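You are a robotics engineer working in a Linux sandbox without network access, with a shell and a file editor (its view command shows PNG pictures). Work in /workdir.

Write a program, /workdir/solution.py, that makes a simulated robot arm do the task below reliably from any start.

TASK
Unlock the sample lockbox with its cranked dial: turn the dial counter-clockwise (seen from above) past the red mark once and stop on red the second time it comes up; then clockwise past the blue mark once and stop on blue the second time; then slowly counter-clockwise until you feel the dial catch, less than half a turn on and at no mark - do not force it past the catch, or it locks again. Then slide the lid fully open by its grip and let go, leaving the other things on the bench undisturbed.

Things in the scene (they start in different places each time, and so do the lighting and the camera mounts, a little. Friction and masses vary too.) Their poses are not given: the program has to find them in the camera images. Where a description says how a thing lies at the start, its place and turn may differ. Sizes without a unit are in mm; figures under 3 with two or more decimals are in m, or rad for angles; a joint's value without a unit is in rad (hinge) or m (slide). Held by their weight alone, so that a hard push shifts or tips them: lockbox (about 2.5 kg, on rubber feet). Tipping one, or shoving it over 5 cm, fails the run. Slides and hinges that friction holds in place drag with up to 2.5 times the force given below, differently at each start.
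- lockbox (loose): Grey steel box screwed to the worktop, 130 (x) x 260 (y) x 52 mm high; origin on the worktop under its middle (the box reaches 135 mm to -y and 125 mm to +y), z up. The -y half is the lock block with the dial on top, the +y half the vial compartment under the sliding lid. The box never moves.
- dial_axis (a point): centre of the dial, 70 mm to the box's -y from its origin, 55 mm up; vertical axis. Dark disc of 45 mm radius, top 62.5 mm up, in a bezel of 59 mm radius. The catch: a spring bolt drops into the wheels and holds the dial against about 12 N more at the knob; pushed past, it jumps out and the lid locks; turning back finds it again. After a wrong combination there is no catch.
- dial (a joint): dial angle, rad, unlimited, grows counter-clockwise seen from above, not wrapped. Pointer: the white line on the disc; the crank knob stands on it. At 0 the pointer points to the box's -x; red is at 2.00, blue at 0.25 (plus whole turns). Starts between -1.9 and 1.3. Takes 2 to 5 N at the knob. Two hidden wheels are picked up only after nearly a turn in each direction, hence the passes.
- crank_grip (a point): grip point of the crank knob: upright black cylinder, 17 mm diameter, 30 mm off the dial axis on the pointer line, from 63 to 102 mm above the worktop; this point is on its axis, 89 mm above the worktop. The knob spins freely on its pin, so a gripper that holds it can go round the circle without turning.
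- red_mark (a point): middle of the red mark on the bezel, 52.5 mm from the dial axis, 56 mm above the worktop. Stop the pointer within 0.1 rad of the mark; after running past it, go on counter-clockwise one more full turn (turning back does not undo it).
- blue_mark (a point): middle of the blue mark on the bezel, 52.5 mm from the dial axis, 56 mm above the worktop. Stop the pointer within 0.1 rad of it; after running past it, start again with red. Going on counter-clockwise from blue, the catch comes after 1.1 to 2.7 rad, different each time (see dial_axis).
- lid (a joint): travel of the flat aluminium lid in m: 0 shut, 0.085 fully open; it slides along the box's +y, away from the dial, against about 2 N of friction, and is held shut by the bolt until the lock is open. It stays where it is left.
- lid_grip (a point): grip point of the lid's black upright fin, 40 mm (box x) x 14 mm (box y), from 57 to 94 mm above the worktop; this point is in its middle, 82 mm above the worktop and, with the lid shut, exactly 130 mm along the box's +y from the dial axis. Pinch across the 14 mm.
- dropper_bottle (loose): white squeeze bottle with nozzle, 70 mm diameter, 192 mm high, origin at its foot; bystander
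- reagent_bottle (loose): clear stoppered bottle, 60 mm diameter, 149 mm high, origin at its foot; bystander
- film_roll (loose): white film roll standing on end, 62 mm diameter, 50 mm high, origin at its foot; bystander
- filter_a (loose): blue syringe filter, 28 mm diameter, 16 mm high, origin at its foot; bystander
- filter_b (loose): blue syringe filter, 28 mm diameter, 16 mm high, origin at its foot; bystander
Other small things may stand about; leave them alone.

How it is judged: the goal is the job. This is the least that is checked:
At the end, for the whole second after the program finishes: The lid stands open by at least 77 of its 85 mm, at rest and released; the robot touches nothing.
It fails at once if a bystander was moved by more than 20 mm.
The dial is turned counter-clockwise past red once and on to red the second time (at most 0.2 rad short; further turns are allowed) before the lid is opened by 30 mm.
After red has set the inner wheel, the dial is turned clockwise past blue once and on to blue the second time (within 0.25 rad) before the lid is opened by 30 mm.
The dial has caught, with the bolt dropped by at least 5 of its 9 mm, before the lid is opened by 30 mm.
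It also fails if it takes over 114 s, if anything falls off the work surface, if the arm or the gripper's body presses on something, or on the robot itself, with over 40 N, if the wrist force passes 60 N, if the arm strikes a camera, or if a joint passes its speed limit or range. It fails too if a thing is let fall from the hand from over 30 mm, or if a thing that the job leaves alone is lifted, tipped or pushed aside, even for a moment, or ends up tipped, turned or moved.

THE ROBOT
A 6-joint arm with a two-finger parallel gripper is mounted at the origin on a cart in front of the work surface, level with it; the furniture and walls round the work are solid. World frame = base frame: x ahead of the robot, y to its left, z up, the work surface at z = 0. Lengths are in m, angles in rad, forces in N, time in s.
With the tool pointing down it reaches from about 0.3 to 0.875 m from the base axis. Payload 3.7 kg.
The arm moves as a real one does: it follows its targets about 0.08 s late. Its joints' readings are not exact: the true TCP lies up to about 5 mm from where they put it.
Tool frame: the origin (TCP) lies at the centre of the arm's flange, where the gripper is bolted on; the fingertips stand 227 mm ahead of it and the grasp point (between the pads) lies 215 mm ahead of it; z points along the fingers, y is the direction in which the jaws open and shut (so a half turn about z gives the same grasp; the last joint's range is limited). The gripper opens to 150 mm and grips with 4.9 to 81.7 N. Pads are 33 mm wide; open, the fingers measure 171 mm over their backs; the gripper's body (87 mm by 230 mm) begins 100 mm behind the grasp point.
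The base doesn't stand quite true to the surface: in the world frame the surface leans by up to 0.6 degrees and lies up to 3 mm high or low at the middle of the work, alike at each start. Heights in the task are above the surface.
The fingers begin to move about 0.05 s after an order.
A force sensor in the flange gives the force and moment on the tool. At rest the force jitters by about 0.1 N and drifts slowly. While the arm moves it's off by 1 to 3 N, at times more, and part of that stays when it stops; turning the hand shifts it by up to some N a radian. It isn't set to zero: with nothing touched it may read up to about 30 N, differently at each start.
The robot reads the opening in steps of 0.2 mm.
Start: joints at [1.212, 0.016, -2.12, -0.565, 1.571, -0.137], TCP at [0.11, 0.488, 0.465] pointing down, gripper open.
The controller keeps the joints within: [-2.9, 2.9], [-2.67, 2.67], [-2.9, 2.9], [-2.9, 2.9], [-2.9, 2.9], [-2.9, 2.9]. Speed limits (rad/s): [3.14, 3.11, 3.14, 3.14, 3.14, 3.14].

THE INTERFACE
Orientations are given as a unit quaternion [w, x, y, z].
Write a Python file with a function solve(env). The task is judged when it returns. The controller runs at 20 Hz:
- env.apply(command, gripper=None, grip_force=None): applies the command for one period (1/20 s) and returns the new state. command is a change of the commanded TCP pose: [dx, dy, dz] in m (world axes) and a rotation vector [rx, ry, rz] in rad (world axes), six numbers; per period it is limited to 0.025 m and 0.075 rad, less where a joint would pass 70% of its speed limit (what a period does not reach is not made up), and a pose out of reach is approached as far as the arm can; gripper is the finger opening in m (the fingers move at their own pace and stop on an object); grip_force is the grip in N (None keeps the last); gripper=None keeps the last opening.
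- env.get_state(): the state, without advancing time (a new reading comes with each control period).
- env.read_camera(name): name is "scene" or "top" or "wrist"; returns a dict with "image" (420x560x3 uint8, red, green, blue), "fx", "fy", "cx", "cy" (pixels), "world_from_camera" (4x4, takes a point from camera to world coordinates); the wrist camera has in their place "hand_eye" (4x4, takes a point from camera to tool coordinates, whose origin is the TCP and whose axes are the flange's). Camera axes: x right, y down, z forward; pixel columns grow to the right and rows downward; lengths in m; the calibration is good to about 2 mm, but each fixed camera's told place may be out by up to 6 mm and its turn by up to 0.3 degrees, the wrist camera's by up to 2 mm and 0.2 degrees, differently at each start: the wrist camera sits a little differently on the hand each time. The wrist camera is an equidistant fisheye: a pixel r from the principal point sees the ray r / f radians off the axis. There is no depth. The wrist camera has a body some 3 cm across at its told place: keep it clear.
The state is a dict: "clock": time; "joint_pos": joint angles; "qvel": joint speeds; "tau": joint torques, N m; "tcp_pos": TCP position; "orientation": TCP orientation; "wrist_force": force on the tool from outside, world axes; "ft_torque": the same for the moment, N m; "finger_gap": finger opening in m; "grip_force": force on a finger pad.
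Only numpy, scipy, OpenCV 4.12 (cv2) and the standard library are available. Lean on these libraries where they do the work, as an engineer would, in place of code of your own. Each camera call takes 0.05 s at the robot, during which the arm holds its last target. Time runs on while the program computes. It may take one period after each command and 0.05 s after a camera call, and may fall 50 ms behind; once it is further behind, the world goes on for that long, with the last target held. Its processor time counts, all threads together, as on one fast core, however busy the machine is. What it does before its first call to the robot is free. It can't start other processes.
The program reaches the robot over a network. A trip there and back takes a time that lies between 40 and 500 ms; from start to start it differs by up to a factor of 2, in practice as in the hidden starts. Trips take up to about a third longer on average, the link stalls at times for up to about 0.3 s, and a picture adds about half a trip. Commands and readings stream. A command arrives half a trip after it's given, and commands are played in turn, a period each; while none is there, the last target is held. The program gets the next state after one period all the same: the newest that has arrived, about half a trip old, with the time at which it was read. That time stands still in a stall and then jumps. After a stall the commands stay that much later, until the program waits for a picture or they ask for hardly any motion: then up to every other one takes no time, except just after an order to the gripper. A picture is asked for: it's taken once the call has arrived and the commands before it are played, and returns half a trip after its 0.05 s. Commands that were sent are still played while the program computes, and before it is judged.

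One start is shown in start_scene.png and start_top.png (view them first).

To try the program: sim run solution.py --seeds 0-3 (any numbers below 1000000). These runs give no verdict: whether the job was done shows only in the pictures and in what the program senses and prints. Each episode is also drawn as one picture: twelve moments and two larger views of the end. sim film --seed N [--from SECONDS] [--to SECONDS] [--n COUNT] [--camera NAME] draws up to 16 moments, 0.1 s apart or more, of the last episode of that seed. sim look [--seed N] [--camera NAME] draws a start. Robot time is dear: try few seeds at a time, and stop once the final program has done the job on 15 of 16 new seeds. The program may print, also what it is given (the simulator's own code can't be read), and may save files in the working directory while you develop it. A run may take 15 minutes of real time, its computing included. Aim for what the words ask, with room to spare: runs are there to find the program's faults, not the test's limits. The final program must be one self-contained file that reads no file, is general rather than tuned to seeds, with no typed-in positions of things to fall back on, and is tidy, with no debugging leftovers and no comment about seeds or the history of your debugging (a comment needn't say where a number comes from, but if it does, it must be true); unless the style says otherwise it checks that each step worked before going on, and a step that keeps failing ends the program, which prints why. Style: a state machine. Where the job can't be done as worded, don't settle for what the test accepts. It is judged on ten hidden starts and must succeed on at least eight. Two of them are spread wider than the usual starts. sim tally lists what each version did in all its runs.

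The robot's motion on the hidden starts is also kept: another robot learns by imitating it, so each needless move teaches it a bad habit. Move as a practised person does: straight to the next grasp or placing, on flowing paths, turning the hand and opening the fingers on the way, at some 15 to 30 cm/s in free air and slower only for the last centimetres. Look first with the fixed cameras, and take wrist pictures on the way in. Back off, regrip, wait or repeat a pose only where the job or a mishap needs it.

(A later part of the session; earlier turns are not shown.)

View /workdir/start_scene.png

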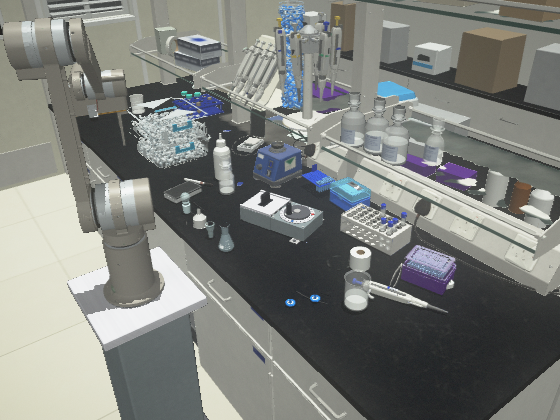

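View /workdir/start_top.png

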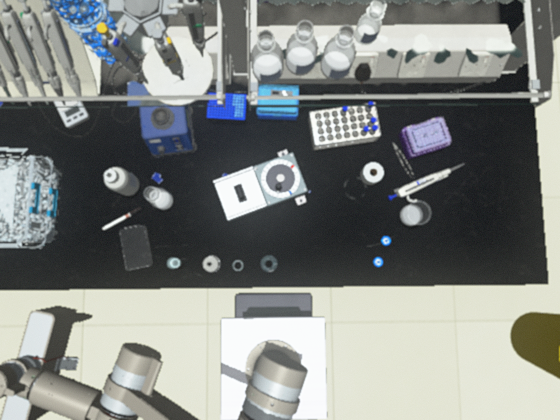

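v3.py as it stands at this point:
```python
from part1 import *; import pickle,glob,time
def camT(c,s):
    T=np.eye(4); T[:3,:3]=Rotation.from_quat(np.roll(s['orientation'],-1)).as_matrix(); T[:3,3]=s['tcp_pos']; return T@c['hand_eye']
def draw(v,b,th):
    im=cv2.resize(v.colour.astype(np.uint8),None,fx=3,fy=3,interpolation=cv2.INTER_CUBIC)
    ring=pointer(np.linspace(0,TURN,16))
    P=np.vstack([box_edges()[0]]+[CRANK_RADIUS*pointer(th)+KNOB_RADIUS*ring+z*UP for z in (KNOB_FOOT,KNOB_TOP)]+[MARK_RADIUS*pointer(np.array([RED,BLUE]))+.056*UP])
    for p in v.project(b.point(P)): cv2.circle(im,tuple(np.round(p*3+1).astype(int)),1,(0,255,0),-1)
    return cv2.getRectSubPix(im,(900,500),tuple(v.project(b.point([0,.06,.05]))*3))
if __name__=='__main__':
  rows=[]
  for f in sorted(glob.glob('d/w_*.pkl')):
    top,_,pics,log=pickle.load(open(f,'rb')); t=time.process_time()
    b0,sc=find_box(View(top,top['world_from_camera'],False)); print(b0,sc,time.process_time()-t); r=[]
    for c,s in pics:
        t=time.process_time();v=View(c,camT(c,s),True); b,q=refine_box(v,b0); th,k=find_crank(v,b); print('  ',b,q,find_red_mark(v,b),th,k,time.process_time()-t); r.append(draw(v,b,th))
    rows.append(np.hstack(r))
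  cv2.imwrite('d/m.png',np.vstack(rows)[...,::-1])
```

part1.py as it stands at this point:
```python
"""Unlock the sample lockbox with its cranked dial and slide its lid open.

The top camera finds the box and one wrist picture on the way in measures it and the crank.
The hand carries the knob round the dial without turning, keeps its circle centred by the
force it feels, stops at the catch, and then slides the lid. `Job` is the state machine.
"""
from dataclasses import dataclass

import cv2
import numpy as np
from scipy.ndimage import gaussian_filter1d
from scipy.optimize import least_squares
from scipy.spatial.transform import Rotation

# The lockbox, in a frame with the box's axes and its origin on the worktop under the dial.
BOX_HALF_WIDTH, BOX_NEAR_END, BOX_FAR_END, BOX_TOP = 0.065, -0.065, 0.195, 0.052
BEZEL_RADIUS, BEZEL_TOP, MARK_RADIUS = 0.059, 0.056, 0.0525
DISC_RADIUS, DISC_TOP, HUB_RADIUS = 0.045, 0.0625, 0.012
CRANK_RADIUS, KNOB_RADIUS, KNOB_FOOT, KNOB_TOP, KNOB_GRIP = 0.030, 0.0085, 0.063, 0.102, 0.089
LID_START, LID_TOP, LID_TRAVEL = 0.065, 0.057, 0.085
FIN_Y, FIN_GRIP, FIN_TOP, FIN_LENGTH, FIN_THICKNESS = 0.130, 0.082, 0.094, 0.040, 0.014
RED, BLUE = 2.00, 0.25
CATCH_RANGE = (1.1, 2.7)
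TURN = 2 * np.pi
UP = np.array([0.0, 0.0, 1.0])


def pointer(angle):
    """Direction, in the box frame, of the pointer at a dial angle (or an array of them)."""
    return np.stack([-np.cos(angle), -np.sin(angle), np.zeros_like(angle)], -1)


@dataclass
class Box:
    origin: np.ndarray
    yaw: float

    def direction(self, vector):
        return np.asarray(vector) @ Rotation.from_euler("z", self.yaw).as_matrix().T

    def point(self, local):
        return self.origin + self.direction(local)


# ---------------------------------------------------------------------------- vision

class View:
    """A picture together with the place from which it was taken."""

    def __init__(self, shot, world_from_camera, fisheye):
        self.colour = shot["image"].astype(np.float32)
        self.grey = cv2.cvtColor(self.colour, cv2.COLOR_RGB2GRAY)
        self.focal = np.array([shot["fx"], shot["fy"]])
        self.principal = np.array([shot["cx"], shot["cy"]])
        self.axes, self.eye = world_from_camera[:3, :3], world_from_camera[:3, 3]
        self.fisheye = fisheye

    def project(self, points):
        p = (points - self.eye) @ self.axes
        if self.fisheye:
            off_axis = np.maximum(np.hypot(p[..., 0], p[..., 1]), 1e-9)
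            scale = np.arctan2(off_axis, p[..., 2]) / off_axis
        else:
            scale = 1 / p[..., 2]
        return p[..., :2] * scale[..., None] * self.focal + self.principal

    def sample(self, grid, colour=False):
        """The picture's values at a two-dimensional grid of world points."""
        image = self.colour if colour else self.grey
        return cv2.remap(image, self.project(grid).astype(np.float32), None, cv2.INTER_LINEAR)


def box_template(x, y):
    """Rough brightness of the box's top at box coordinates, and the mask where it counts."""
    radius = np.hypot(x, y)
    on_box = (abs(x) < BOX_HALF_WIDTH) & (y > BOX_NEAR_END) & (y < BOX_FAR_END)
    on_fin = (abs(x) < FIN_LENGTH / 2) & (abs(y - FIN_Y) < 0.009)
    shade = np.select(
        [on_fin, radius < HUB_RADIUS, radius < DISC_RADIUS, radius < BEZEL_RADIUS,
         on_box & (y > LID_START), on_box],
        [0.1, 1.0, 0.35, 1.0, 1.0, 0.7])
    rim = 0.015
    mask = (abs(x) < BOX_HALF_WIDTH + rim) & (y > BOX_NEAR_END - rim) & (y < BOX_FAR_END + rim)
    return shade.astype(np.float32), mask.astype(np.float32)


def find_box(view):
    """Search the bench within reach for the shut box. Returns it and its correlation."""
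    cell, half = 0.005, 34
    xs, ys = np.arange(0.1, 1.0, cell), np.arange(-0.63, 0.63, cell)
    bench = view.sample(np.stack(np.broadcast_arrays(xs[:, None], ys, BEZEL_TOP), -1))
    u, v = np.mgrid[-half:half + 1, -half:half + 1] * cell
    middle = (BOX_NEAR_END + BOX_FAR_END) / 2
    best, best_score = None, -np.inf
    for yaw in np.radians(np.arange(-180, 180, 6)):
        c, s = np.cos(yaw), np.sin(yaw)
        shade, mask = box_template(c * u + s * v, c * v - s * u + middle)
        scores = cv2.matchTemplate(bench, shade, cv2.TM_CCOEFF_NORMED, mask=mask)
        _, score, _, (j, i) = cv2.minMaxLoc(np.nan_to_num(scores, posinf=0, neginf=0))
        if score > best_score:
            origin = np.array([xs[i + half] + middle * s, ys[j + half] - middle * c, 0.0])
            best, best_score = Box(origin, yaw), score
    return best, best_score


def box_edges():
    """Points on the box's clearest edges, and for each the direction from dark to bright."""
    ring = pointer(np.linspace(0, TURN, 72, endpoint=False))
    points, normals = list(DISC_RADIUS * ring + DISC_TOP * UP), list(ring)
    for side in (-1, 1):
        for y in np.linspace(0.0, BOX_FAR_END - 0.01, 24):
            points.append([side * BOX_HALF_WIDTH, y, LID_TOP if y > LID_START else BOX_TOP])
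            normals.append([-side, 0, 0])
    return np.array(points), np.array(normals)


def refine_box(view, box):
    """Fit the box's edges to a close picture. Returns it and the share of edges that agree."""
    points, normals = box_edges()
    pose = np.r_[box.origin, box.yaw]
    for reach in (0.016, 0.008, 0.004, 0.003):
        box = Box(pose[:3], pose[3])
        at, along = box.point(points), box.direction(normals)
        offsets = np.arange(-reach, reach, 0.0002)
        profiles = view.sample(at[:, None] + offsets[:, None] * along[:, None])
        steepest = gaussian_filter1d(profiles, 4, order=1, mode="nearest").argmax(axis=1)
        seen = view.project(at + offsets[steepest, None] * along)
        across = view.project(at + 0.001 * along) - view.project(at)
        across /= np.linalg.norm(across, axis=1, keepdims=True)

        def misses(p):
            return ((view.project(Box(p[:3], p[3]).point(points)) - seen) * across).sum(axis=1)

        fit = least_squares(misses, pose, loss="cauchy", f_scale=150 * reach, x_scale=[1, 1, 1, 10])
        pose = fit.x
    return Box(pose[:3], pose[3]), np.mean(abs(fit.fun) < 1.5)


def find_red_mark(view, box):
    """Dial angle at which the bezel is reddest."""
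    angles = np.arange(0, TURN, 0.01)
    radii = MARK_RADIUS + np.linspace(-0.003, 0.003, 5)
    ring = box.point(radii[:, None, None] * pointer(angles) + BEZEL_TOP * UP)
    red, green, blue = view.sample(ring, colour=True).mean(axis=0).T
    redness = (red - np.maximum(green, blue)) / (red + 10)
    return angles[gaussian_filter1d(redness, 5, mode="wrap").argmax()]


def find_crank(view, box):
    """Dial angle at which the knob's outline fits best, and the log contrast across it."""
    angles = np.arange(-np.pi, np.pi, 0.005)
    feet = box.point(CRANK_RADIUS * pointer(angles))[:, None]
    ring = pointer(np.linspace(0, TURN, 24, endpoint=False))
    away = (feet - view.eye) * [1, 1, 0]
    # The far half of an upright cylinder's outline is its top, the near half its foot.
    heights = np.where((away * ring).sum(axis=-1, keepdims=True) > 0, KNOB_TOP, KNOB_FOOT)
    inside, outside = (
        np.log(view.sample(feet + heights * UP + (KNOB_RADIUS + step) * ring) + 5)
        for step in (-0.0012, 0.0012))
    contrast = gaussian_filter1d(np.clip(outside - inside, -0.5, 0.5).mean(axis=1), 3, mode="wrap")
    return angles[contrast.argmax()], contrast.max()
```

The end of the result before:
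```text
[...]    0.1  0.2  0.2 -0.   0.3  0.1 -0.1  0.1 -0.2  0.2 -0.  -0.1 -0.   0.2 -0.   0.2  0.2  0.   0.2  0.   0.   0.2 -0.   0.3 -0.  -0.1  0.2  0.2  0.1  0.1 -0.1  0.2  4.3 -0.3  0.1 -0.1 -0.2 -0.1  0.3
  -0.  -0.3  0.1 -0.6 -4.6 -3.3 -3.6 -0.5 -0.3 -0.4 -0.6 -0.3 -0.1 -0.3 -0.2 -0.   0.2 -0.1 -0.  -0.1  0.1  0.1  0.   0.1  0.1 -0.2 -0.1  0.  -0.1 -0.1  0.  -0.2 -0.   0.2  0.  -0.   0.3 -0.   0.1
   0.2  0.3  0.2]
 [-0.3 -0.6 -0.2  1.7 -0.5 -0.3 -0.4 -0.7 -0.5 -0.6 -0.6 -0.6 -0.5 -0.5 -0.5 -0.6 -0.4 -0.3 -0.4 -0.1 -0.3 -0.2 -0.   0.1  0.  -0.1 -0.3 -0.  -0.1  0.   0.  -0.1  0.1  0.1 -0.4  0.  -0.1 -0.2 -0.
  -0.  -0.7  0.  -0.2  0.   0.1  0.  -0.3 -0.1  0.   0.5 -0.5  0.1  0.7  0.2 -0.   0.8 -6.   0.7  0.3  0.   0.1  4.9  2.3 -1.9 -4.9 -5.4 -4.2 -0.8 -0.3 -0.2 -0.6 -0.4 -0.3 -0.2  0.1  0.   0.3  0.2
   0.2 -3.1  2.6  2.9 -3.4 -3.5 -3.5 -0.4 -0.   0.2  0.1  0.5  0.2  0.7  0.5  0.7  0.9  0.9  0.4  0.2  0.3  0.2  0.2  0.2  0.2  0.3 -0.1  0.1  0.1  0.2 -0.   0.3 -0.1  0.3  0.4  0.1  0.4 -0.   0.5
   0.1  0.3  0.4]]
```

```bash
cd /workdir; sed -i 's/LID_START, LID_TOP, LID_TRAVEL = 0.065, 0.057/LID_START, RAIL_TOP, LID_TRAVEL = 0.065, 0.064/; s/y, LID_TOP if/y, RAIL_TOP if/' part1.py
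cat part1.py > probe.py; cat >> probe.py <<'E'
import pickle
def camT(c,s):
    T=np.eye(4); T[:3,:3]=Rotation.from_quat(np.roll(s['orientation'],-1)).as_matrix(); T[:3,3]=s['tcp_pos']; return T@c['hand_eye']
def solve(env):
    s=env.get_state(); top=env.read_camera('top'); b,sc=find_box(View(top,top['world_from_camera'],False))
    P=[s['tcp_pos'].copy(),Rotation.from_quat(np.roll(s['orientation'],-1))]; log=[]; pics=[]
    R=Rotation.from_euler('z',b.yaw)*Rotation.from_euler('x',np.pi)
    def ease(T):
        u=np.linspace(0,1,int(T*20)+1); return u**3*(10-15*u+6*u*u)
    def st(d,tag,g=None):
        s=env.apply(d,gripper=g,grip_force=30); P[0]=P[0]+d[:3]; log.append((tag,P[0].copy(),s)); return s
    def go(p,T,g):
        d=np.r_[p-P[0],(R*P[1].inv()).as_rotvec()]
        for k in np.diff(ease(T)): st(d*k,'go',g)
        P[1]=R
    def pic():
        c=env.read_camera('wrist'); pics.append((c,env.get_state())); return View(c,camT(*pics[-1]),True)
    go(b.point([-.045,.01,.39]),3,.06)
    v=pic(); b,q=refine_box(v,b); th,k=find_crank(v,b); print(b,q,th,k)
    c=b.point([0,0,.089+.215])
    go(c+b.direction(.03*pointer(th)),1,.04)
    f0=np.mean([st(np.zeros(6),'zero')['wrist_force'] for i in range(10)][-4:],0)
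    for i in range(15): st(np.zeros(6),'close',0.)
    def turn(angs,tag):
        for a in angs:
            s=st(np.r_[c+b.direction(.03*pointer(a))-P[0],0,0,0],tag)
            if np.linalg.norm(s['wrist_force']-f0)>28: raise RuntimeError
    try:
        turn(th+(RED+TURN-th)*ease(8),'red'); pic()
        turn(RED+TURN+(BLUE-RED-TURN)*ease(5),'blue'); pic()
        turn(BLUE+np.arange(0,3,.02),'catch'); pic()
        turn(BLUE+np.arange(3,1,-.02),'back'); pic()
    except RuntimeError: print('force')
    pickle.dump((b,c,f0,pics,log),open('d/e1.pkl','wb'))
E
sim run probe.py --seeds 0
cat > a1.py <<'E'
from part1 import *; import pickle,part1
class U(pickle.Unpickler):
    def find_class(s,m,n): return Box if n=='Box' else super().find_class(m,n)
b,c,f0,pics,log=U(open('d/e1.pkl','rb')).load()
for i,(t,p,s) in enumerate(log):
    if t=='go' or i%3: continue
    d=(s['tcp_pos']-c)[:2]; r=np.linalg.norm(d); u=d/r; f=s['wrist_force']-f0; e=(p-c)
    print(t,'%.2f cmd %.2f ang %.2f r %.2f Fr %.1f Ft %.1f Fz %.1f gap %.1f g %.0f'%(s['clock'],(np.arctan2(-e[1],-e[0])-b.yaw),(np.arctan2(-u[1],-u[0])-b.yaw),r*1e3,f[:2]@u,f[1]*u[0]-f[0]*u[1],f[2],s['finger_gap']*1e3,s['grip_force']))
cv2.imwrite('d/m.png',np.hstack([cv2.resize(c['image'][90:330,170:450],None,fx=1.5,fy=1.5) for c,s in pics])[...,::-1])
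E
python3 a1.py
```

```text
seed 0: ran (34.6 s, 0.23 s of it while the program computed)
  peaks (forces smoothed over 0.04 s; joint_speed as a share of its limit): {'wrist_N': 28.26, 'joint_speed': 0.35}
  printed:
    Box(origin=array([ 0.52654702, -0.04052255, -0.0069775 ]), yaw=np.float64(0.19799804058970158)) 0.9583333333333334 0.7084073464101248 0.4803238
seed 0 drawn, picture: /workdir/pics/film_6_0.png
1 run
zero 4.86 cmd 0.71 ang 0.68 r 29.78 Fr -0.2 Ft 0.8 Fz -0.8 gap 40.0 g 0
zero 5.02 cmd 0.71 ang 0.71 r 29.82 Fr -0.3 Ft -0.0 Fz -0.1 gap 40.0 g 0
zero 5.16 cmd 0.71 ang 0.71 r 29.82 Fr 0.0 Ft -0.1 Fz -0.2 gap 40.0 g 0
close 5.28 cmd 0.71 ang 0.71 r 29.85 Fr -0.0 Ft 0.0 Fz 0.2 gap 40.0 g 0
close 5.46 cmd 0.71 ang 0.71 r 29.87 Fr 0.1 Ft 0.1 Fz 0.1 gap 40.0 g 0
close 5.62 cmd 0.71 ang 0.71 r 29.87 Fr -0.2 Ft -0.0 Fz 0.3 gap 25.0 g 0
close 5.75 cmd 0.71 ang 0.71 r 29.83 Fr -0.5 Ft 0.9 Fz 0.2 gap 16.3 g 30
close 5.91 cmd 0.71 ang 0.71 r 29.83 Fr -0.6 Ft 0.6 Fz 0.2 gap 16.3 g 30
red 6.05 cmd 0.71 ang 0.71 r 29.83 Fr -0.3 Ft 0.8 Fz 0.4 gap 16.3 g 30
red 6.19 cmd 0.71 ang 0.71 r 29.83 Fr -0.4 Ft 0.7 Fz 0.0 gap 16.3 g 30
red 6.36 cmd 0.71 ang 0.71 r 29.83 Fr -0.5 Ft 0.8 Fz 0.2 gap 16.3 g 30
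red 6.52 cmd 0.72 ang 0.71 r 29.83 Fr -0.5 Ft 0.8 Fz 0.3 gap 16.3 g 30
red 6.64 cmd 0.74 ang 0.71 r 29.83 Fr -0.5 Ft 0.9 Fz 0.4 gap 16.3 g 30
red 6.80 cmd 0.76 ang 0.71 r 29.82 Fr -0.8 Ft -0.2 Fz -0.2 gap 16.3 g 30
red 6.97 cmd 0.80 ang 0.72 r 29.65 Fr 0.4 Ft -1.8 Fz 0.7 gap 16.3 g 30
red 7.09 cmd 0.85 ang 0.76 r 29.62 Fr 0.0 Ft -2.1 Fz 0.8 gap 16.3 g 30
red 7.25 cmd 0.91 ang 0.80 r 29.67 Fr -1.1 Ft -1.6 Fz 0.5 gap 16.3 g 30
red 7.38 cmd 0.99 ang 0.85 r 29.70 Fr -1.2 Ft -1.1 Fz 1.2 gap 16.3 g 30
red 7.57 cmd 1.08 ang 0.93 r 29.73 Fr -2.2 Ft -1.1 Fz 1.7 gap 16.3 g 30
red 7.69 cmd 1.18 ang 1.00 r 29.75 Fr -2.8 Ft -1.1 Fz 2.0 gap 16.3 g 30
red 7.86 cmd 1.31 ang 1.11 r 29.77 Fr -2.4 Ft -0.8 Fz 3.0 gap 16.3 g 30
red 8.01 cmd 1.44 ang 1.22 r 29.93 Fr -3.1 Ft -1.4 Fz 3.4 gap 16.3 g 30
red 8.14 cmd 1.60 ang 1.33 r 30.24 Fr -5.2 Ft -1.4 Fz 4.5 gap 16.3 g 30
red 8.30 cmd 1.76 ang 1.48 r 30.15 Fr -4.2 Ft -1.4 Fz 5.3 gap 16.3 g 30
red 8.45 cmd 1.94 ang 1.63 r 30.05 Fr -4.5 Ft -1.7 Fz 6.2 gap 16.3 g 30
red 8.62 cmd 2.14 ang 1.82 r 30.09 Fr -3.8 Ft -1.8 Fz 6.1 gap 16.3 g 30
red 8.74 cmd 2.35 ang 1.97 r 30.12 Fr -4.7 Ft -1.2 Fz 7.2 gap 16.3 g 30
red 8.92 cmd 2.56 ang 2.20 r 30.17 Fr -5.3 Ft -1.7 Fz 8.3 gap 16.3 g 30
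red 9.04 cmd 2.79 ang 2.37 r 30.20 Fr -5.4 Ft -2.2 Fz 8.4 gap 16.3 g 30
red 9.21 cmd -3.25 ang 2.61 r 30.22 Fr -4.7 Ft -2.3 Fz 8.0 gap 16.3 g 30
red 9.37 cmd -3.00 ang 2.84 r 30.22 Fr -2.0 Ft -1.4 Fz 6.0 gap 16.3 g 30
red 9.45 cmd -2.75 ang -3.31 r 30.37 Fr -3.5 Ft -1.8 Fz 7.0 gap 16.3 g 30
red 9.64 cmd -2.49 ang -3.02 r 30.65 Fr -2.7 Ft -2.9 Fz 10.8 gap 16.3 g 30
red 9.80 cmd -2.23 ang -2.78 r 30.47 Fr 1.3 Ft -3.7 Fz 6.4 gap 16.3 g 30
red 9.96 cmd -1.96 ang -2.50 r 30.31 Fr 2.0 Ft -4.1 Fz 5.1 gap 16.3 g 30
red 10.11 cmd -1.70 ang -2.22 r 30.12 Fr 3.6 Ft -3.6 Fz 6.3 gap 16.3 g 30
red 10.26 cmd -1.43 ang -1.95 r 30.01 Fr 3.1 Ft -3.7 Fz 5.4 gap 16.3 g 30
red 10.41 cmd -1.17 ang -1.69 r 30.31 Fr 1.1 Ft -3.6 Fz 6.1 gap 16.3 g 30
red 10.57 cmd -0.91 ang -1.41 r 30.24 Fr 1.1 Ft -4.1 Fz 6.7 gap 16.3 g 30
red 10.69 cmd -0.65 ang -1.19 r 30.10 Fr 1.7 Ft -4.7 Fz 7.8 gap 16.3 g 30
red 10.86 cmd -0.40 ang -0.91 r 29.89 Fr 3.8 Ft -3.7 Fz 10.2 gap 16.3 g 30
red 11.00 cmd -0.16 ang -0.66 r 29.73 Fr 4.9 Ft -4.0 Fz 11.6 gap 16.3 g 30
red 11.16 cmd 0.07 ang -0.40 r 29.55 Fr 7.6 Ft -5.4 Fz 14.3 gap 16.3 g 30
red 11.31 cmd 0.29 ang -0.15 r 29.65 Fr 3.9 Ft -4.7 Fz 11.1 gap 16.3 g 30
red 11.47 cmd 0.50 ang 0.09 r 29.71 Fr 1.3 Ft -4.5 Fz 4.8 gap 16.3 g 30
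red 11.62 cmd 0.70 ang 0.31 r 29.57 Fr 1.3 Ft -4.6 Fz 6.4 gap 16.3 g 30
red 11.76 cmd 0.89 ang 0.52 r 29.46 Fr 1.0 Ft -3.9 Fz 6.7 gap 16.3 g 30
red 11.91 cmd 1.06 ang 0.72 r 29.38 Fr -0.0 Ft -3.5 Fz 6.6 gap 16.3 g 30
red 12.05 cmd 1.22 ang 0.90 r 29.34 Fr 0.3 Ft -4.1 Fz 5.7 gap 16.3 g 30
red 12.22 cmd 1.36 ang 1.09 r 29.32 Fr -0.2 Ft -4.1 Fz 6.3 gap 16.3 g 30
red 12.35 cmd 1.49 ang 1.23 r 29.50 Fr -3.1 Ft -4.0 Fz 6.8 gap 16.3 g 30
red 12.51 cmd 1.60 ang 1.38 r 29.82 Fr -4.5 Ft -3.3 Fz 7.2 gap 16.3 g 30
red 12.66 cmd 1.69 ang 1.50 r 29.85 Fr -3.8 Ft -3.3 Fz 7.8 gap 16.3 g 30
red 12.81 cmd 1.77 ang 1.61 r 29.89 Fr -4.4 Ft -2.8 Fz 7.5 gap 16.3 g 30
red 12.96 cmd 1.84 ang 1.70 r 29.92 Fr -3.2 Ft -3.4 Fz 8.3 gap 16.3 g 30
red 13.12 cmd 1.89 ang 1.78 r 29.93 Fr -3.8 Ft -3.1 Fz 8.0 gap 16.3 g 30
red 13.27 cmd 1.94 ang 1.85 r 29.94 Fr -3.7 Ft -3.7 Fz 7.8 gap 16.3 g 30
red 13.40 cmd 1.96 ang 1.89 r 29.95 Fr -4.1 Ft -4.3 Fz 8.4 gap 16.3 g 30
red 13.57 cmd 1.98 ang 1.93 r 29.96 Fr -4.7 Ft -4.3 Fz 8.4 gap 16.3 g 30
red 13.71 cmd 1.99 ang 1.96 r 29.97 Fr -3.9 Ft -4.0 Fz 8.3 gap 16.3 g 30
red 13.84 cmd 2.00 ang 1.97 r 29.97 Fr -4.0 Ft -3.8 Fz 8.2 gap 16.3 g 30
red 14.01 cmd 2.00 ang 1.98 r 29.97 Fr -4.5 Ft -3.7 Fz 8.4 gap 16.3 g 30
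blue 14.48 cmd 2.00 ang 1.99 r 29.98 Fr -4.5 Ft -3.7 Fz 8.4 gap 16.3 g 30
blue 14.62 cmd 2.00 ang 1.99 r 29.98 Fr -4.4 Ft -3.7 Fz 8.5 gap 16.3 g 30
blue 14.78 cmd 1.98 ang 1.99 r 29.98 Fr -4.5 Ft -3.8 Fz 8.4 gap 16.3 g 30
blue 14.93 cmd 1.93 ang 1.99 r 29.98 Fr -4.3 Ft -3.6 Fz 8.3 gap 16.3 g 30
blue 15.08 cmd 1.86 ang 1.98 r 29.94 Fr -3.6 Ft -1.9 Fz 10.3 gap 16.3 g 30
blue 15.22 cmd 1.74 ang 1.95 r 29.89 Fr -2.6 Ft 0.5 Fz 9.6 gap 16.3 g 30
blue 15.39 cmd 1.59 ang 1.86 r 29.79 Fr -1.0 Ft 2.1 Fz 7.5 gap 16.3 g 30
blue 15.54 cmd 1.40 ang 1.74 r 29.71 Fr -0.5 Ft 2.2 Fz 6.6 gap 16.3 g 30
blue 15.68 cmd 1.17 ang 1.59 r 29.62 Fr -0.4 Ft 4.0 Fz 5.9 gap 16.3 g 30
blue 15.82 cmd 0.89 ang 1.40 r 29.51 Fr -0.3 Ft 2.5 Fz 5.5 gap 16.3 g 30
blue 15.99 cmd 0.58 ang 1.12 r 29.36 Fr -0.4 Ft 2.2 Fz 5.7 gap 16.3 g 30
blue 16.13 cmd 0.23 ang 0.85 r 29.65 Fr -2.9 Ft 2.5 Fz 4.5 gap 16.3 g 30
blue 16.29 cmd -0.14 ang 0.49 r 29.67 Fr -2.4 Ft 2.7 Fz 4.7 gap 16.3 g 30
blue 16.40 cmd -0.55 ang 0.22 r 29.71 Fr -1.7 Ft 2.5 Fz 4.5 gap 16.3 g 30
blue 16.57 cmd -0.98 ang -0.22 r 29.87 Fr -2.3 Ft 1.0 Fz 5.5 gap 16.3 g 30
blue 16.73 cmd -1.42 ang -0.54 r 30.32 Fr -6.6 Ft 1.2 Fz -2.6 gap 16.3 g 30
blue 16.88 cmd -1.87 ang -0.96 r 30.42 Fr -4.1 Ft 1.5 Fz 3.0 gap 16.3 g 30
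blue 17.04 cmd -2.32 ang -1.43 r 30.33 Fr -1.1 Ft 1.8 Fz 6.9 gap 16.3 g 30
blue 17.18 cmd -2.76 ang -1.86 r 30.38 Fr -1.4 Ft 2.2 Fz 6.4 gap 16.3 g 30
blue 17.32 cmd -3.20 ang -2.25 r 30.81 Fr -5.5 Ft 2.2 Fz 8.6 gap 16.3 g 30
blue 17.49 cmd 2.66 ang -2.75 r 30.67 Fr -5.7 Ft 1.6 Fz 9.7 gap 16.3 g 30
blue 17.64 cmd 2.27 ang -3.16 r 30.30 Fr -3.5 Ft 2.4 Fz 8.8 gap 16.3 g 30
blue 17.77 cmd 1.90 ang 2.78 r 30.12 Fr -1.9 Ft 2.8 Fz 7.7 gap 16.3 g 30
blue 17.94 cmd 1.56 ang 2.33 r 30.01 Fr 2.6 Ft 4.6 Fz 7.2 gap 16.3 g 30
blue 18.09 cmd 1.26 ang 1.95 r 29.73 Fr 4.4 Ft 3.9 Fz 4.9 gap 16.3 g 30
blue 18.23 cmd 1.00 ang 1.64 r 29.51 Fr 5.3 Ft 3.4 Fz 4.0 gap 16.3 g 30
blue 18.38 cmd 0.78 ang 1.33 r 29.30 Fr 4.1 Ft 4.3 Fz 5.6 gap 16.3 g 30
blue 18.50 cmd 0.60 ang 1.09 r 29.17 Fr 4.0 Ft 4.0 Fz 6.0 gap 16.3 g 30
blue 18.68 cmd 0.46 ang 0.82 r 29.47 Fr 0.8 Ft 3.0 Fz 6.1 gap 16.3 g 30
blue 18.83 cmd 0.37 ang 0.64 r 29.43 Fr 1.5 Ft 3.0 Fz 7.0 gap 16.3 g 30
blue 18.98 cmd 0.30 ang 0.49 r 29.38 Fr 2.3 Ft 3.9 Fz 7.6 gap 16.3 g 30
blue 19.13 cmd 0.27 ang 0.39 r 29.38 Fr 2.1 Ft 4.4 Fz 7.7 gap 16.3 g 30
blue 19.28 cmd 0.25 ang 0.33 r 29.36 Fr 2.8 Ft 3.6 Fz 8.3 gap 16.3 g 30
blue 19.42 cmd 0.25 ang 0.29 r 29.36 Fr 3.3 Ft 3.2 Fz 9.1 gap 16.3 g 30
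catch 19.92 cmd 0.29 ang 0.27 r 29.36 Fr 2.9 Ft 2.9 Fz 9.6 gap 16.3 g 30
catch 20.05 cmd 0.35 ang 0.27 r 29.36 Fr 3.0 Ft 2.8 Fz 9.5 gap 16.3 g 30
catch 20.21 cmd 0.41 ang 0.29 r 29.43 Fr 3.7 Ft -1.1 Fz 9.0 gap 16.3 g 30
catch 20.37 cmd 0.47 ang 0.33 r 29.42 Fr 4.6 Ft -1.8 Fz 8.9 gap 16.3 g 30
catch 20.52 cmd 0.53 ang 0.39 r 29.37 Fr 4.5 Ft -1.4 Fz 8.3 gap 16.3 g 30
catch 20.65 cmd 0.59 ang 0.45 r 29.35 Fr 4.3 Ft -1.7 Fz 8.3 gap 16.3 g 30
catch 20.80 cmd 0.65 ang 0.51 r 29.32 Fr 4.9 Ft -2.6 Fz 9.0 gap 16.3 g 30
catch 20.96 cmd 0.71 ang 0.57 r 29.28 Fr 4.7 Ft -2.2 Fz 8.4 gap 16.3 g 30
catch 21.10 cmd 0.77 ang 0.64 r 29.24 Fr 4.6 Ft -2.1 Fz 7.9 gap 16.3 g 30
catch 21.25 cmd 0.83 ang 0.70 r 29.22 Fr 4.6 Ft -2.3 Fz 8.3 gap 16.3 g 30
catch 21.40 cmd 0.89 ang 0.76 r 29.20 Fr 4.2 Ft -3.0 Fz 8.5 gap 16.3 g 30
catch 21.56 cmd 0.95 ang 0.83 r 29.17 Fr 4.0 Ft -2.0 Fz 6.3 gap 16.3 g 30
catch 21.70 cmd 1.01 ang 0.89 r 29.16 Fr 4.4 Ft -2.1 Fz 6.2 gap 16.3 g 30
catch 21.85 cmd 1.07 ang 0.95 r 29.15 Fr 3.8 Ft -1.9 Fz 7.1 gap 16.3 g 30
catch 21.99 cmd 1.13 ang 1.01 r 29.14 Fr 4.2 Ft -2.6 Fz 7.1 gap 16.3 g 30
catch 22.15 cmd 1.19 ang 1.07 r 29.13 Fr 3.9 Ft -1.8 Fz 5.4 gap 16.3 g 30
catch 22.15 cmd 1.25 ang 1.07 r 29.13 Fr 3.9 Ft -1.8 Fz 5.4 gap 16.3 g 30
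catch 22.44 cmd 1.31 ang 1.17 r 29.18 Fr 3.1 Ft -1.7 Fz 5.6 gap 16.3 g 30
catch 22.61 cmd 1.37 ang 1.21 r 29.26 Fr 2.8 Ft -2.9 Fz 6.1 gap 16.3 g 30
catch 22.75 cmd 1.43 ang 1.27 r 29.45 Fr 1.4 Ft -1.9 Fz 5.4 gap 16.3 g 30
catch 22.89 cmd 1.49 ang 1.33 r 29.64 Fr -0.1 Ft -1.1 Fz 5.5 gap 16.3 g 30
catch 23.07 cmd 1.55 ang 1.40 r 29.67 Fr 1.4 Ft -2.2 Fz 6.1 gap 16.3 g 30
catch 23.20 cmd 1.61 ang 1.45 r 29.68 Fr 0.6 Ft -2.9 Fz 6.0 gap 16.3 g 30
catch 23.35 cmd 1.67 ang 1.51 r 29.69 Fr 0.4 Ft 0.1 Fz 4.1 gap 16.3 g 30
catch 23.51 cmd 1.73 ang 1.58 r 29.76 Fr 0.4 Ft -1.8 Fz 6.1 gap 16.3 g 30
catch 23.64 cmd 1.79 ang 1.65 r 29.67 Fr 1.9 Ft 4.4 Fz -0.3 gap 16.3 g 30
catch 23.80 cmd 1.85 ang 1.70 r 29.62 Fr -0.5 Ft -0.7 Fz 6.4 gap 16.3 g 30
catch 23.96 cmd 1.91 ang 1.76 r 29.60 Fr -1.7 Ft -1.1 Fz 6.9 gap 16.3 g 30
catch 24.06 cmd 1.97 ang 1.80 r 29.58 Fr -1.8 Ft -1.4 Fz 6.7 gap 16.3 g 30
catch 24.06 cmd 2.03 ang 1.80 r 29.58 Fr -1.8 Ft -1.4 Fz 6.7 gap 16.3 g 30
catch 24.42 cmd 2.09 ang 1.92 r 29.57 Fr -4.8 Ft -10.0 Fz 16.0 gap 16.3 g 30
catch 24.50 cmd 2.15 ang 1.93 r 29.57 Fr -5.7 Ft -12.4 Fz 17.3 gap 16.3 g 30
catch 24.72 cmd 2.21 ang 2.01 r 29.57 Fr -8.5 Ft -14.6 Fz 19.4 gap 16.3 g 30
catch 24.82 cmd 2.27 ang 2.05 r 29.56 Fr -9.0 Ft -14.2 Fz 19.3 gap 16.3 g 30
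catch 25.02 cmd 2.33 ang 2.12 r 29.55 Fr -9.4 Ft -14.7 Fz 20.5 gap 16.3 g 30
catch 25.17 cmd 2.39 ang 2.22 r 29.42 Fr -6.7 Ft -2.0 Fz 11.8 gap 16.3 g 30
catch 25.30 cmd 2.45 ang 2.28 r 29.39 Fr -7.1 Ft -2.7 Fz 12.5 gap 16.3 g 30
catch 25.46 cmd 2.51 ang 2.34 r 29.38 Fr -7.9 Ft -2.3 Fz 13.0 gap 16.3 g 30
catch 25.62 cmd 2.57 ang 2.41 r 29.36 Fr -7.8 Ft -1.9 Fz 13.8 gap 16.3 g 30
catch 25.75 cmd 2.63 ang 2.46 r 29.37 Fr -8.8 Ft -2.4 Fz 15.3 gap 16.3 g 30
catch 25.78 cmd 2.69 ang 2.47 r 29.37 Fr -8.9 Ft -2.0 Fz 15.3 gap 16.3 g 30
catch 26.07 cmd 2.75 ang 2.58 r 29.38 Fr -10.0 Ft -2.6 Fz 16.7 gap 16.3 g 30
catch 26.21 cmd 2.81 ang 2.64 r 29.37 Fr -10.4 Ft -2.3 Fz 15.8 gap 16.3 g 30
catch 26.37 cmd 2.87 ang 2.70 r 29.38 Fr -11.0 Ft -2.8 Fz 16.1 gap 16.3 g 30
catch 26.51 cmd 2.93 ang 2.76 r 29.40 Fr -11.5 Ft -2.8 Fz 16.6 gap 16.3 g 30
catch 26.67 cmd -3.29 ang 2.82 r 29.41 Fr -11.6 Ft -2.7 Fz 16.2 gap 16.3 g 30
catch 26.80 cmd -3.23 ang 2.87 r 29.41 Fr -11.5 Ft -2.4 Fz 16.4 gap 16.3 g 30
catch 26.92 cmd -3.17 ang 2.92 r 29.45 Fr -11.9 Ft -2.2 Fz 16.4 gap 16.3 g 30
catch 26.92 cmd -3.11 ang 2.92 r 29.45 Fr -11.9 Ft -2.2 Fz 16.4 gap 16.3 g 30
catch 27.26 cmd -3.05 ang -3.24 r 29.76 Fr -13.6 Ft -2.0 Fz 18.5 gap 16.3 g 30
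back 27.89 cmd -3.07 ang -3.08 r 30.00 Fr -14.4 Ft -1.1 Fz 22.2 gap 16.3 g 30
back 28.04 cmd -3.13 ang -3.07 r 29.99 Fr -14.3 Ft -1.2 Fz 22.3 gap 16.3 g 30
back 28.19 cmd -3.19 ang -3.08 r 29.90 Fr -14.3 Ft 1.5 Fz 22.4 gap 16.3 g 30
back 28.33 cmd -3.25 ang -3.12 r 29.70 Fr -13.4 Ft 2.9 Fz 20.1 gap 16.3 g 30
back 28.42 cmd -3.31 ang -3.14 r 29.63 Fr -13.1 Ft 3.2 Fz 18.8 gap 16.3 g 30
back 28.42 cmd 2.91 ang -3.14 r 29.63 Fr -13.1 Ft 3.2 Fz 18.8 gap 16.3 g 30
back 28.79 cmd 2.85 ang -3.23 r 29.54 Fr -11.6 Ft 2.5 Fz 17.7 gap 16.3 g 30
back 28.92 cmd 2.79 ang -3.26 r 29.51 Fr -11.8 Ft 2.3 Fz 17.3 gap 16.3 g 30
back 29.09 cmd 2.73 ang -3.33 r 29.45 Fr -11.7 Ft 2.4 Fz 17.5 gap 16.3 g 30
back 29.23 cmd 2.67 ang 2.91 r 29.39 Fr -11.9 Ft 2.2 Fz 17.0 gap 16.3 g 30
back 29.36 cmd 2.61 ang 2.86 r 29.38 Fr -11.3 Ft 2.6 Fz 17.1 gap 16.3 g 30
back 29.54 cmd 2.55 ang 2.78 r 29.47 Fr -13.0 Ft 2.5 Fz 16.6 gap 16.3 g 30
back 29.68 cmd 2.49 ang 2.73 r 29.56 Fr -13.0 Ft 2.5 Fz 18.4 gap 16.3 g 30
back 29.84 cmd 2.43 ang 2.67 r 29.69 Fr -13.7 Ft 2.8 Fz 22.5 gap 16.3 g 30
back 30.00 cmd 2.37 ang 2.61 r 29.65 Fr -13.1 Ft 3.2 Fz 21.9 gap 16.3 g 30
back 30.14 cmd 2.31 ang 2.55 r 29.61 Fr -11.6 Ft 2.3 Fz 21.6 gap 16.3 g 30
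back 30.15 cmd 2.25 ang 2.55 r 29.60 Fr -11.7 Ft 2.0 Fz 21.4 gap 16.3 g 30
back 30.44 cmd 2.19 ang 2.44 r 29.52 Fr -8.6 Ft 2.7 Fz 18.4 gap 16.3 g 30
back 30.59 cmd 2.13 ang 2.38 r 29.47 Fr -7.4 Ft 3.4 Fz 16.8 gap 16.3 g 30
back 30.73 cmd 2.07 ang 2.32 r 29.44 Fr -6.8 Ft 3.0 Fz 15.9 gap 16.3 g 30
back 30.89 cmd 2.01 ang 2.25 r 29.44 Fr -5.4 Ft 2.1 Fz 15.2 gap 16.3 g 30
back 31.02 cmd 1.95 ang 2.20 r 29.42 Fr -3.9 Ft 2.7 Fz 13.2 gap 16.3 g 30
back 31.19 cmd 1.89 ang 2.13 r 29.40 Fr -2.8 Ft 3.5 Fz 11.7 gap 16.3 g 30
back 31.33 cmd 1.83 ang 2.07 r 29.42 Fr -2.6 Ft 1.1 Fz 13.0 gap 16.3 g 30
back 31.49 cmd 1.77 ang 2.01 r 29.37 Fr -2.0 Ft 3.2 Fz 10.5 gap 16.3 g 30
back 31.65 cmd 1.71 ang 1.91 r 29.44 Fr -4.2 Ft -6.7 Fz 18.1 gap 16.3 g 30
back 31.79 cmd 1.65 ang 1.87 r 29.43 Fr -1.9 Ft -0.7 Fz 12.5 gap 16.3 g 30
back 31.82 cmd 1.59 ang 1.86 r 29.42 Fr -1.3 Ft 0.4 Fz 11.9 gap 16.3 g 30
back 32.10 cmd 1.53 ang 1.75 r 29.39 Fr 0.9 Ft 2.9 Fz 8.4 gap 16.3 g 30
back 32.24 cmd 1.47 ang 1.69 r 29.41 Fr 1.1 Ft 3.0 Fz 7.8 gap 16.3 g 30
back 32.39 cmd 1.41 ang 1.64 r 29.32 Fr 1.7 Ft 9.4 Fz 2.8 gap 16.3 g 30
back 32.52 cmd 1.35 ang 1.60 r 29.26 Fr 2.1 Ft 11.1 Fz 0.2 gap 16.3 g 30
back 32.68 cmd 1.29 ang 1.53 r 29.08 Fr 1.9 Ft 11.8 Fz 0.7 gap 16.3 g 30
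```

```bash
cd /workdir; sed 's/ or i%3//' a1.py > a2.py; cat >> a2.py <<'E'
from v3 import camT
for c_,s in pics: print('PIC',refine_box(View(c_,camT(c_,s),True),b))
E
python3 a2.py | awk '($2>23.2&&$2<24.8)||($2>31.3&&$2<32.5)||/PIC/'
```

View /workdir/d/m.png

```text
catch 23.27 cmd 1.63 ang 1.48 r 29.69 Fr 0.7 Ft -2.9 Fz 6.0 gap 16.3 g 30
catch 23.30 cmd 1.65 ang 1.49 r 29.70 Fr 0.4 Ft -2.1 Fz 6.0 gap 16.3 g 30
catch 23.35 cmd 1.67 ang 1.51 r 29.69 Fr 0.4 Ft 0.1 Fz 4.1 gap 16.3 g 30
catch 23.42 cmd 1.69 ang 1.54 r 29.70 Fr 0.7 Ft -0.1 Fz 3.9 gap 16.3 g 30
catch 23.46 cmd 1.71 ang 1.56 r 29.72 Fr 0.8 Ft -1.2 Fz 5.5 gap 16.3 g 30
catch 23.51 cmd 1.73 ang 1.58 r 29.76 Fr 0.4 Ft -1.8 Fz 6.1 gap 16.3 g 30
catch 23.56 cmd 1.75 ang 1.60 r 29.78 Fr 0.8 Ft -2.0 Fz 6.6 gap 16.3 g 30
catch 23.62 cmd 1.77 ang 1.64 r 29.69 Fr 0.8 Ft 9.2 Fz -5.9 gap 16.3 g 30
catch 23.64 cmd 1.79 ang 1.65 r 29.67 Fr 1.9 Ft 4.4 Fz -0.3 gap 16.3 g 30
catch 23.68 cmd 1.81 ang 1.66 r 29.66 Fr 1.2 Ft 2.5 Fz 2.4 gap 16.3 g 30
catch 23.76 cmd 1.83 ang 1.69 r 29.63 Fr -0.1 Ft 0.4 Fz 5.4 gap 16.3 g 30
catch 23.80 cmd 1.85 ang 1.70 r 29.62 Fr -0.5 Ft -0.7 Fz 6.4 gap 16.3 g 30
catch 23.86 cmd 1.87 ang 1.72 r 29.62 Fr -0.9 Ft -1.7 Fz 7.1 gap 16.3 g 30
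catch 23.89 cmd 1.89 ang 1.73 r 29.62 Fr -1.0 Ft -1.6 Fz 6.9 gap 16.3 g 30
catch 23.96 cmd 1.91 ang 1.76 r 29.60 Fr -1.7 Ft -1.1 Fz 6.9 gap 16.3 g 30
catch 24.01 cmd 1.93 ang 1.78 r 29.59 Fr -1.8 Ft -1.9 Fz 7.3 gap 16.3 g 30
catch 24.06 cmd 1.95 ang 1.80 r 29.58 Fr -1.8 Ft -1.4 Fz 6.7 gap 16.3 g 30
catch 24.06 cmd 1.97 ang 1.80 r 29.58 Fr -1.8 Ft -1.4 Fz 6.7 gap 16.3 g 30
catch 24.06 cmd 1.99 ang 1.80 r 29.58 Fr -1.8 Ft -1.4 Fz 6.7 gap 16.3 g 30
catch 24.06 cmd 2.01 ang 1.80 r 29.58 Fr -1.8 Ft -1.4 Fz 6.7 gap 16.3 g 30
catch 24.06 cmd 2.03 ang 1.80 r 29.58 Fr -1.8 Ft -1.4 Fz 6.7 gap 16.3 g 30
catch 24.30 cmd 2.05 ang 1.89 r 29.57 Fr -3.3 Ft -6.4 Fz 12.3 gap 16.3 g 30
catch 24.36 cmd 2.07 ang 1.90 r 29.57 Fr -4.3 Ft -8.6 Fz 14.4 gap 16.3 g 30
catch 24.42 cmd 2.09 ang 1.92 r 29.57 Fr -4.8 Ft -10.0 Fz 16.0 gap 16.3 g 30
catch 24.46 cmd 2.11 ang 1.92 r 29.57 Fr -5.0 Ft -11.2 Fz 16.4 gap 16.3 g 30
catch 24.50 cmd 2.13 ang 1.93 r 29.57 Fr -5.7 Ft -12.4 Fz 17.3 gap 16.3 g 30
catch 24.50 cmd 2.15 ang 1.93 r 29.57 Fr -5.7 Ft -12.4 Fz 17.3 gap 16.3 g 30
catch 24.57 cmd 2.17 ang 1.95 r 29.58 Fr -7.2 Ft -13.5 Fz 19.3 gap 16.3 g 30
catch 24.65 cmd 2.19 ang 1.98 r 29.57 Fr -7.9 Ft -14.2 Fz 19.6 gap 16.3 g 30
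catch 24.72 cmd 2.21 ang 2.01 r 29.57 Fr -8.5 Ft -14.6 Fz 19.4 gap 16.3 g 30
catch 24.75 cmd 2.23 ang 2.02 r 29.57 Fr -8.8 Ft -14.6 Fz 19.4 gap 16.3 g 30
back 31.33 cmd 1.83 ang 2.07 r 29.42 Fr -2.6 Ft 1.1 Fz 13.0 gap 16.3 g 30
back 31.39 cmd 1.81 ang 2.04 r 29.41 Fr -2.8 Ft 1.9 Fz 12.1 gap 16.3 g 30
back 31.45 cmd 1.79 ang 2.02 r 29.39 Fr -2.1 Ft 2.9 Fz 11.0 gap 16.3 g 30
back 31.49 cmd 1.77 ang 2.01 r 29.37 Fr -2.0 Ft 3.2 Fz 10.5 gap 16.3 g 30
back 31.52 cmd 1.75 ang 1.99 r 29.43 Fr -1.0 Ft -13.2 Fz 14.4 gap 16.3 g 30
back 31.59 cmd 1.73 ang 1.94 r 29.44 Fr -5.3 Ft -8.1 Fz 19.9 gap 16.3 g 30
back 31.65 cmd 1.71 ang 1.91 r 29.44 Fr -4.2 Ft -6.7 Fz 18.1 gap 16.3 g 30
back 31.69 cmd 1.69 ang 1.90 r 29.43 Fr -3.6 Ft -4.4 Fz 15.5 gap 16.3 g 30
back 31.74 cmd 1.67 ang 1.88 r 29.43 Fr -2.7 Ft -2.5 Fz 14.2 gap 16.3 g 30
back 31.79 cmd 1.65 ang 1.87 r 29.43 Fr -1.9 Ft -0.7 Fz 12.5 gap 16.3 g 30
back 31.82 cmd 1.63 ang 1.86 r 29.42 Fr -1.3 Ft 0.4 Fz 11.9 gap 16.3 g 30
back 31.82 cmd 1.61 ang 1.86 r 29.42 Fr -1.3 Ft 0.4 Fz 11.9 gap 16.3 g 30
back 31.82 cmd 1.59 ang 1.86 r 29.42 Fr -1.3 Ft 0.4 Fz 11.9 gap 16.3 g 30
back 31.82 cmd 1.57 ang 1.86 r 29.42 Fr -1.3 Ft 0.4 Fz 11.9 gap 16.3 g 30
back 32.04 cmd 1.55 ang 1.78 r 29.38 Fr 0.3 Ft 3.2 Fz 8.7 gap 16.3 g 30
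back 32.10 cmd 1.53 ang 1.75 r 29.39 Fr 0.9 Ft 2.9 Fz 8.4 gap 16.3 g 30
back 32.13 cmd 1.51 ang 1.74 r 29.39 Fr 1.1 Ft 2.8 Fz 8.5 gap 16.3 g 30
back 32.18 cmd 1.49 ang 1.72 r 29.40 Fr 1.6 Ft 2.8 Fz 8.4 gap 16.3 g 30
back 32.24 cmd 1.47 ang 1.69 r 29.41 Fr 1.1 Ft 3.0 Fz 7.8 gap 16.3 g 30
back 32.28 cmd 1.45 ang 1.68 r 29.39 Fr 1.1 Ft 5.2 Fz 6.6 gap 16.3 g 30
back 32.34 cmd 1.43 ang 1.66 r 29.34 Fr 1.6 Ft 7.2 Fz 4.2 gap 16.3 g 30
back 32.39 cmd 1.41 ang 1.64 r 29.32 Fr 1.7 Ft 9.4 Fz 2.8 gap 16.3 g 30
back 32.45 cmd 1.39 ang 1.62 r 29.29 Fr 2.5 Ft 11.6 Fz 0.0 gap 16.3 g 30
back 32.49 cmd 1.37 ang 1.61 r 29.28 Fr 2.1 Ft 12.4 Fz -0.9 gap 16.3 g 30
PIC (Box(origin=array([ 0.52652941, -0.04052679, -0.00697166]), yaw=np.float64(0.19796605786041033)), np.float64(0.9583333333333334))
PIC (Box(origin=array([ 0.52655412, -0.04126633, -0.00472563]), yaw=np.float64(0.20313844452522925)), np.float64(0.675))
PIC (Box(origin=array([ 0.52661388, -0.04111562, -0.00532035]), yaw=np.float64(0.19848775842469712)), np.float64(0.9083333333333333))
PIC (Box(origin=array([ 0.52176136, -0.04402375, -0.02547135]), yaw=np.float64(0.1968073569348924)), np.float64(0.625))
PIC (Box(origin=array([ 0.51727615, -0.04157009, -0.00447009]), yaw=np.float64(0.16882967156185913)), np.float64(0.775))
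```

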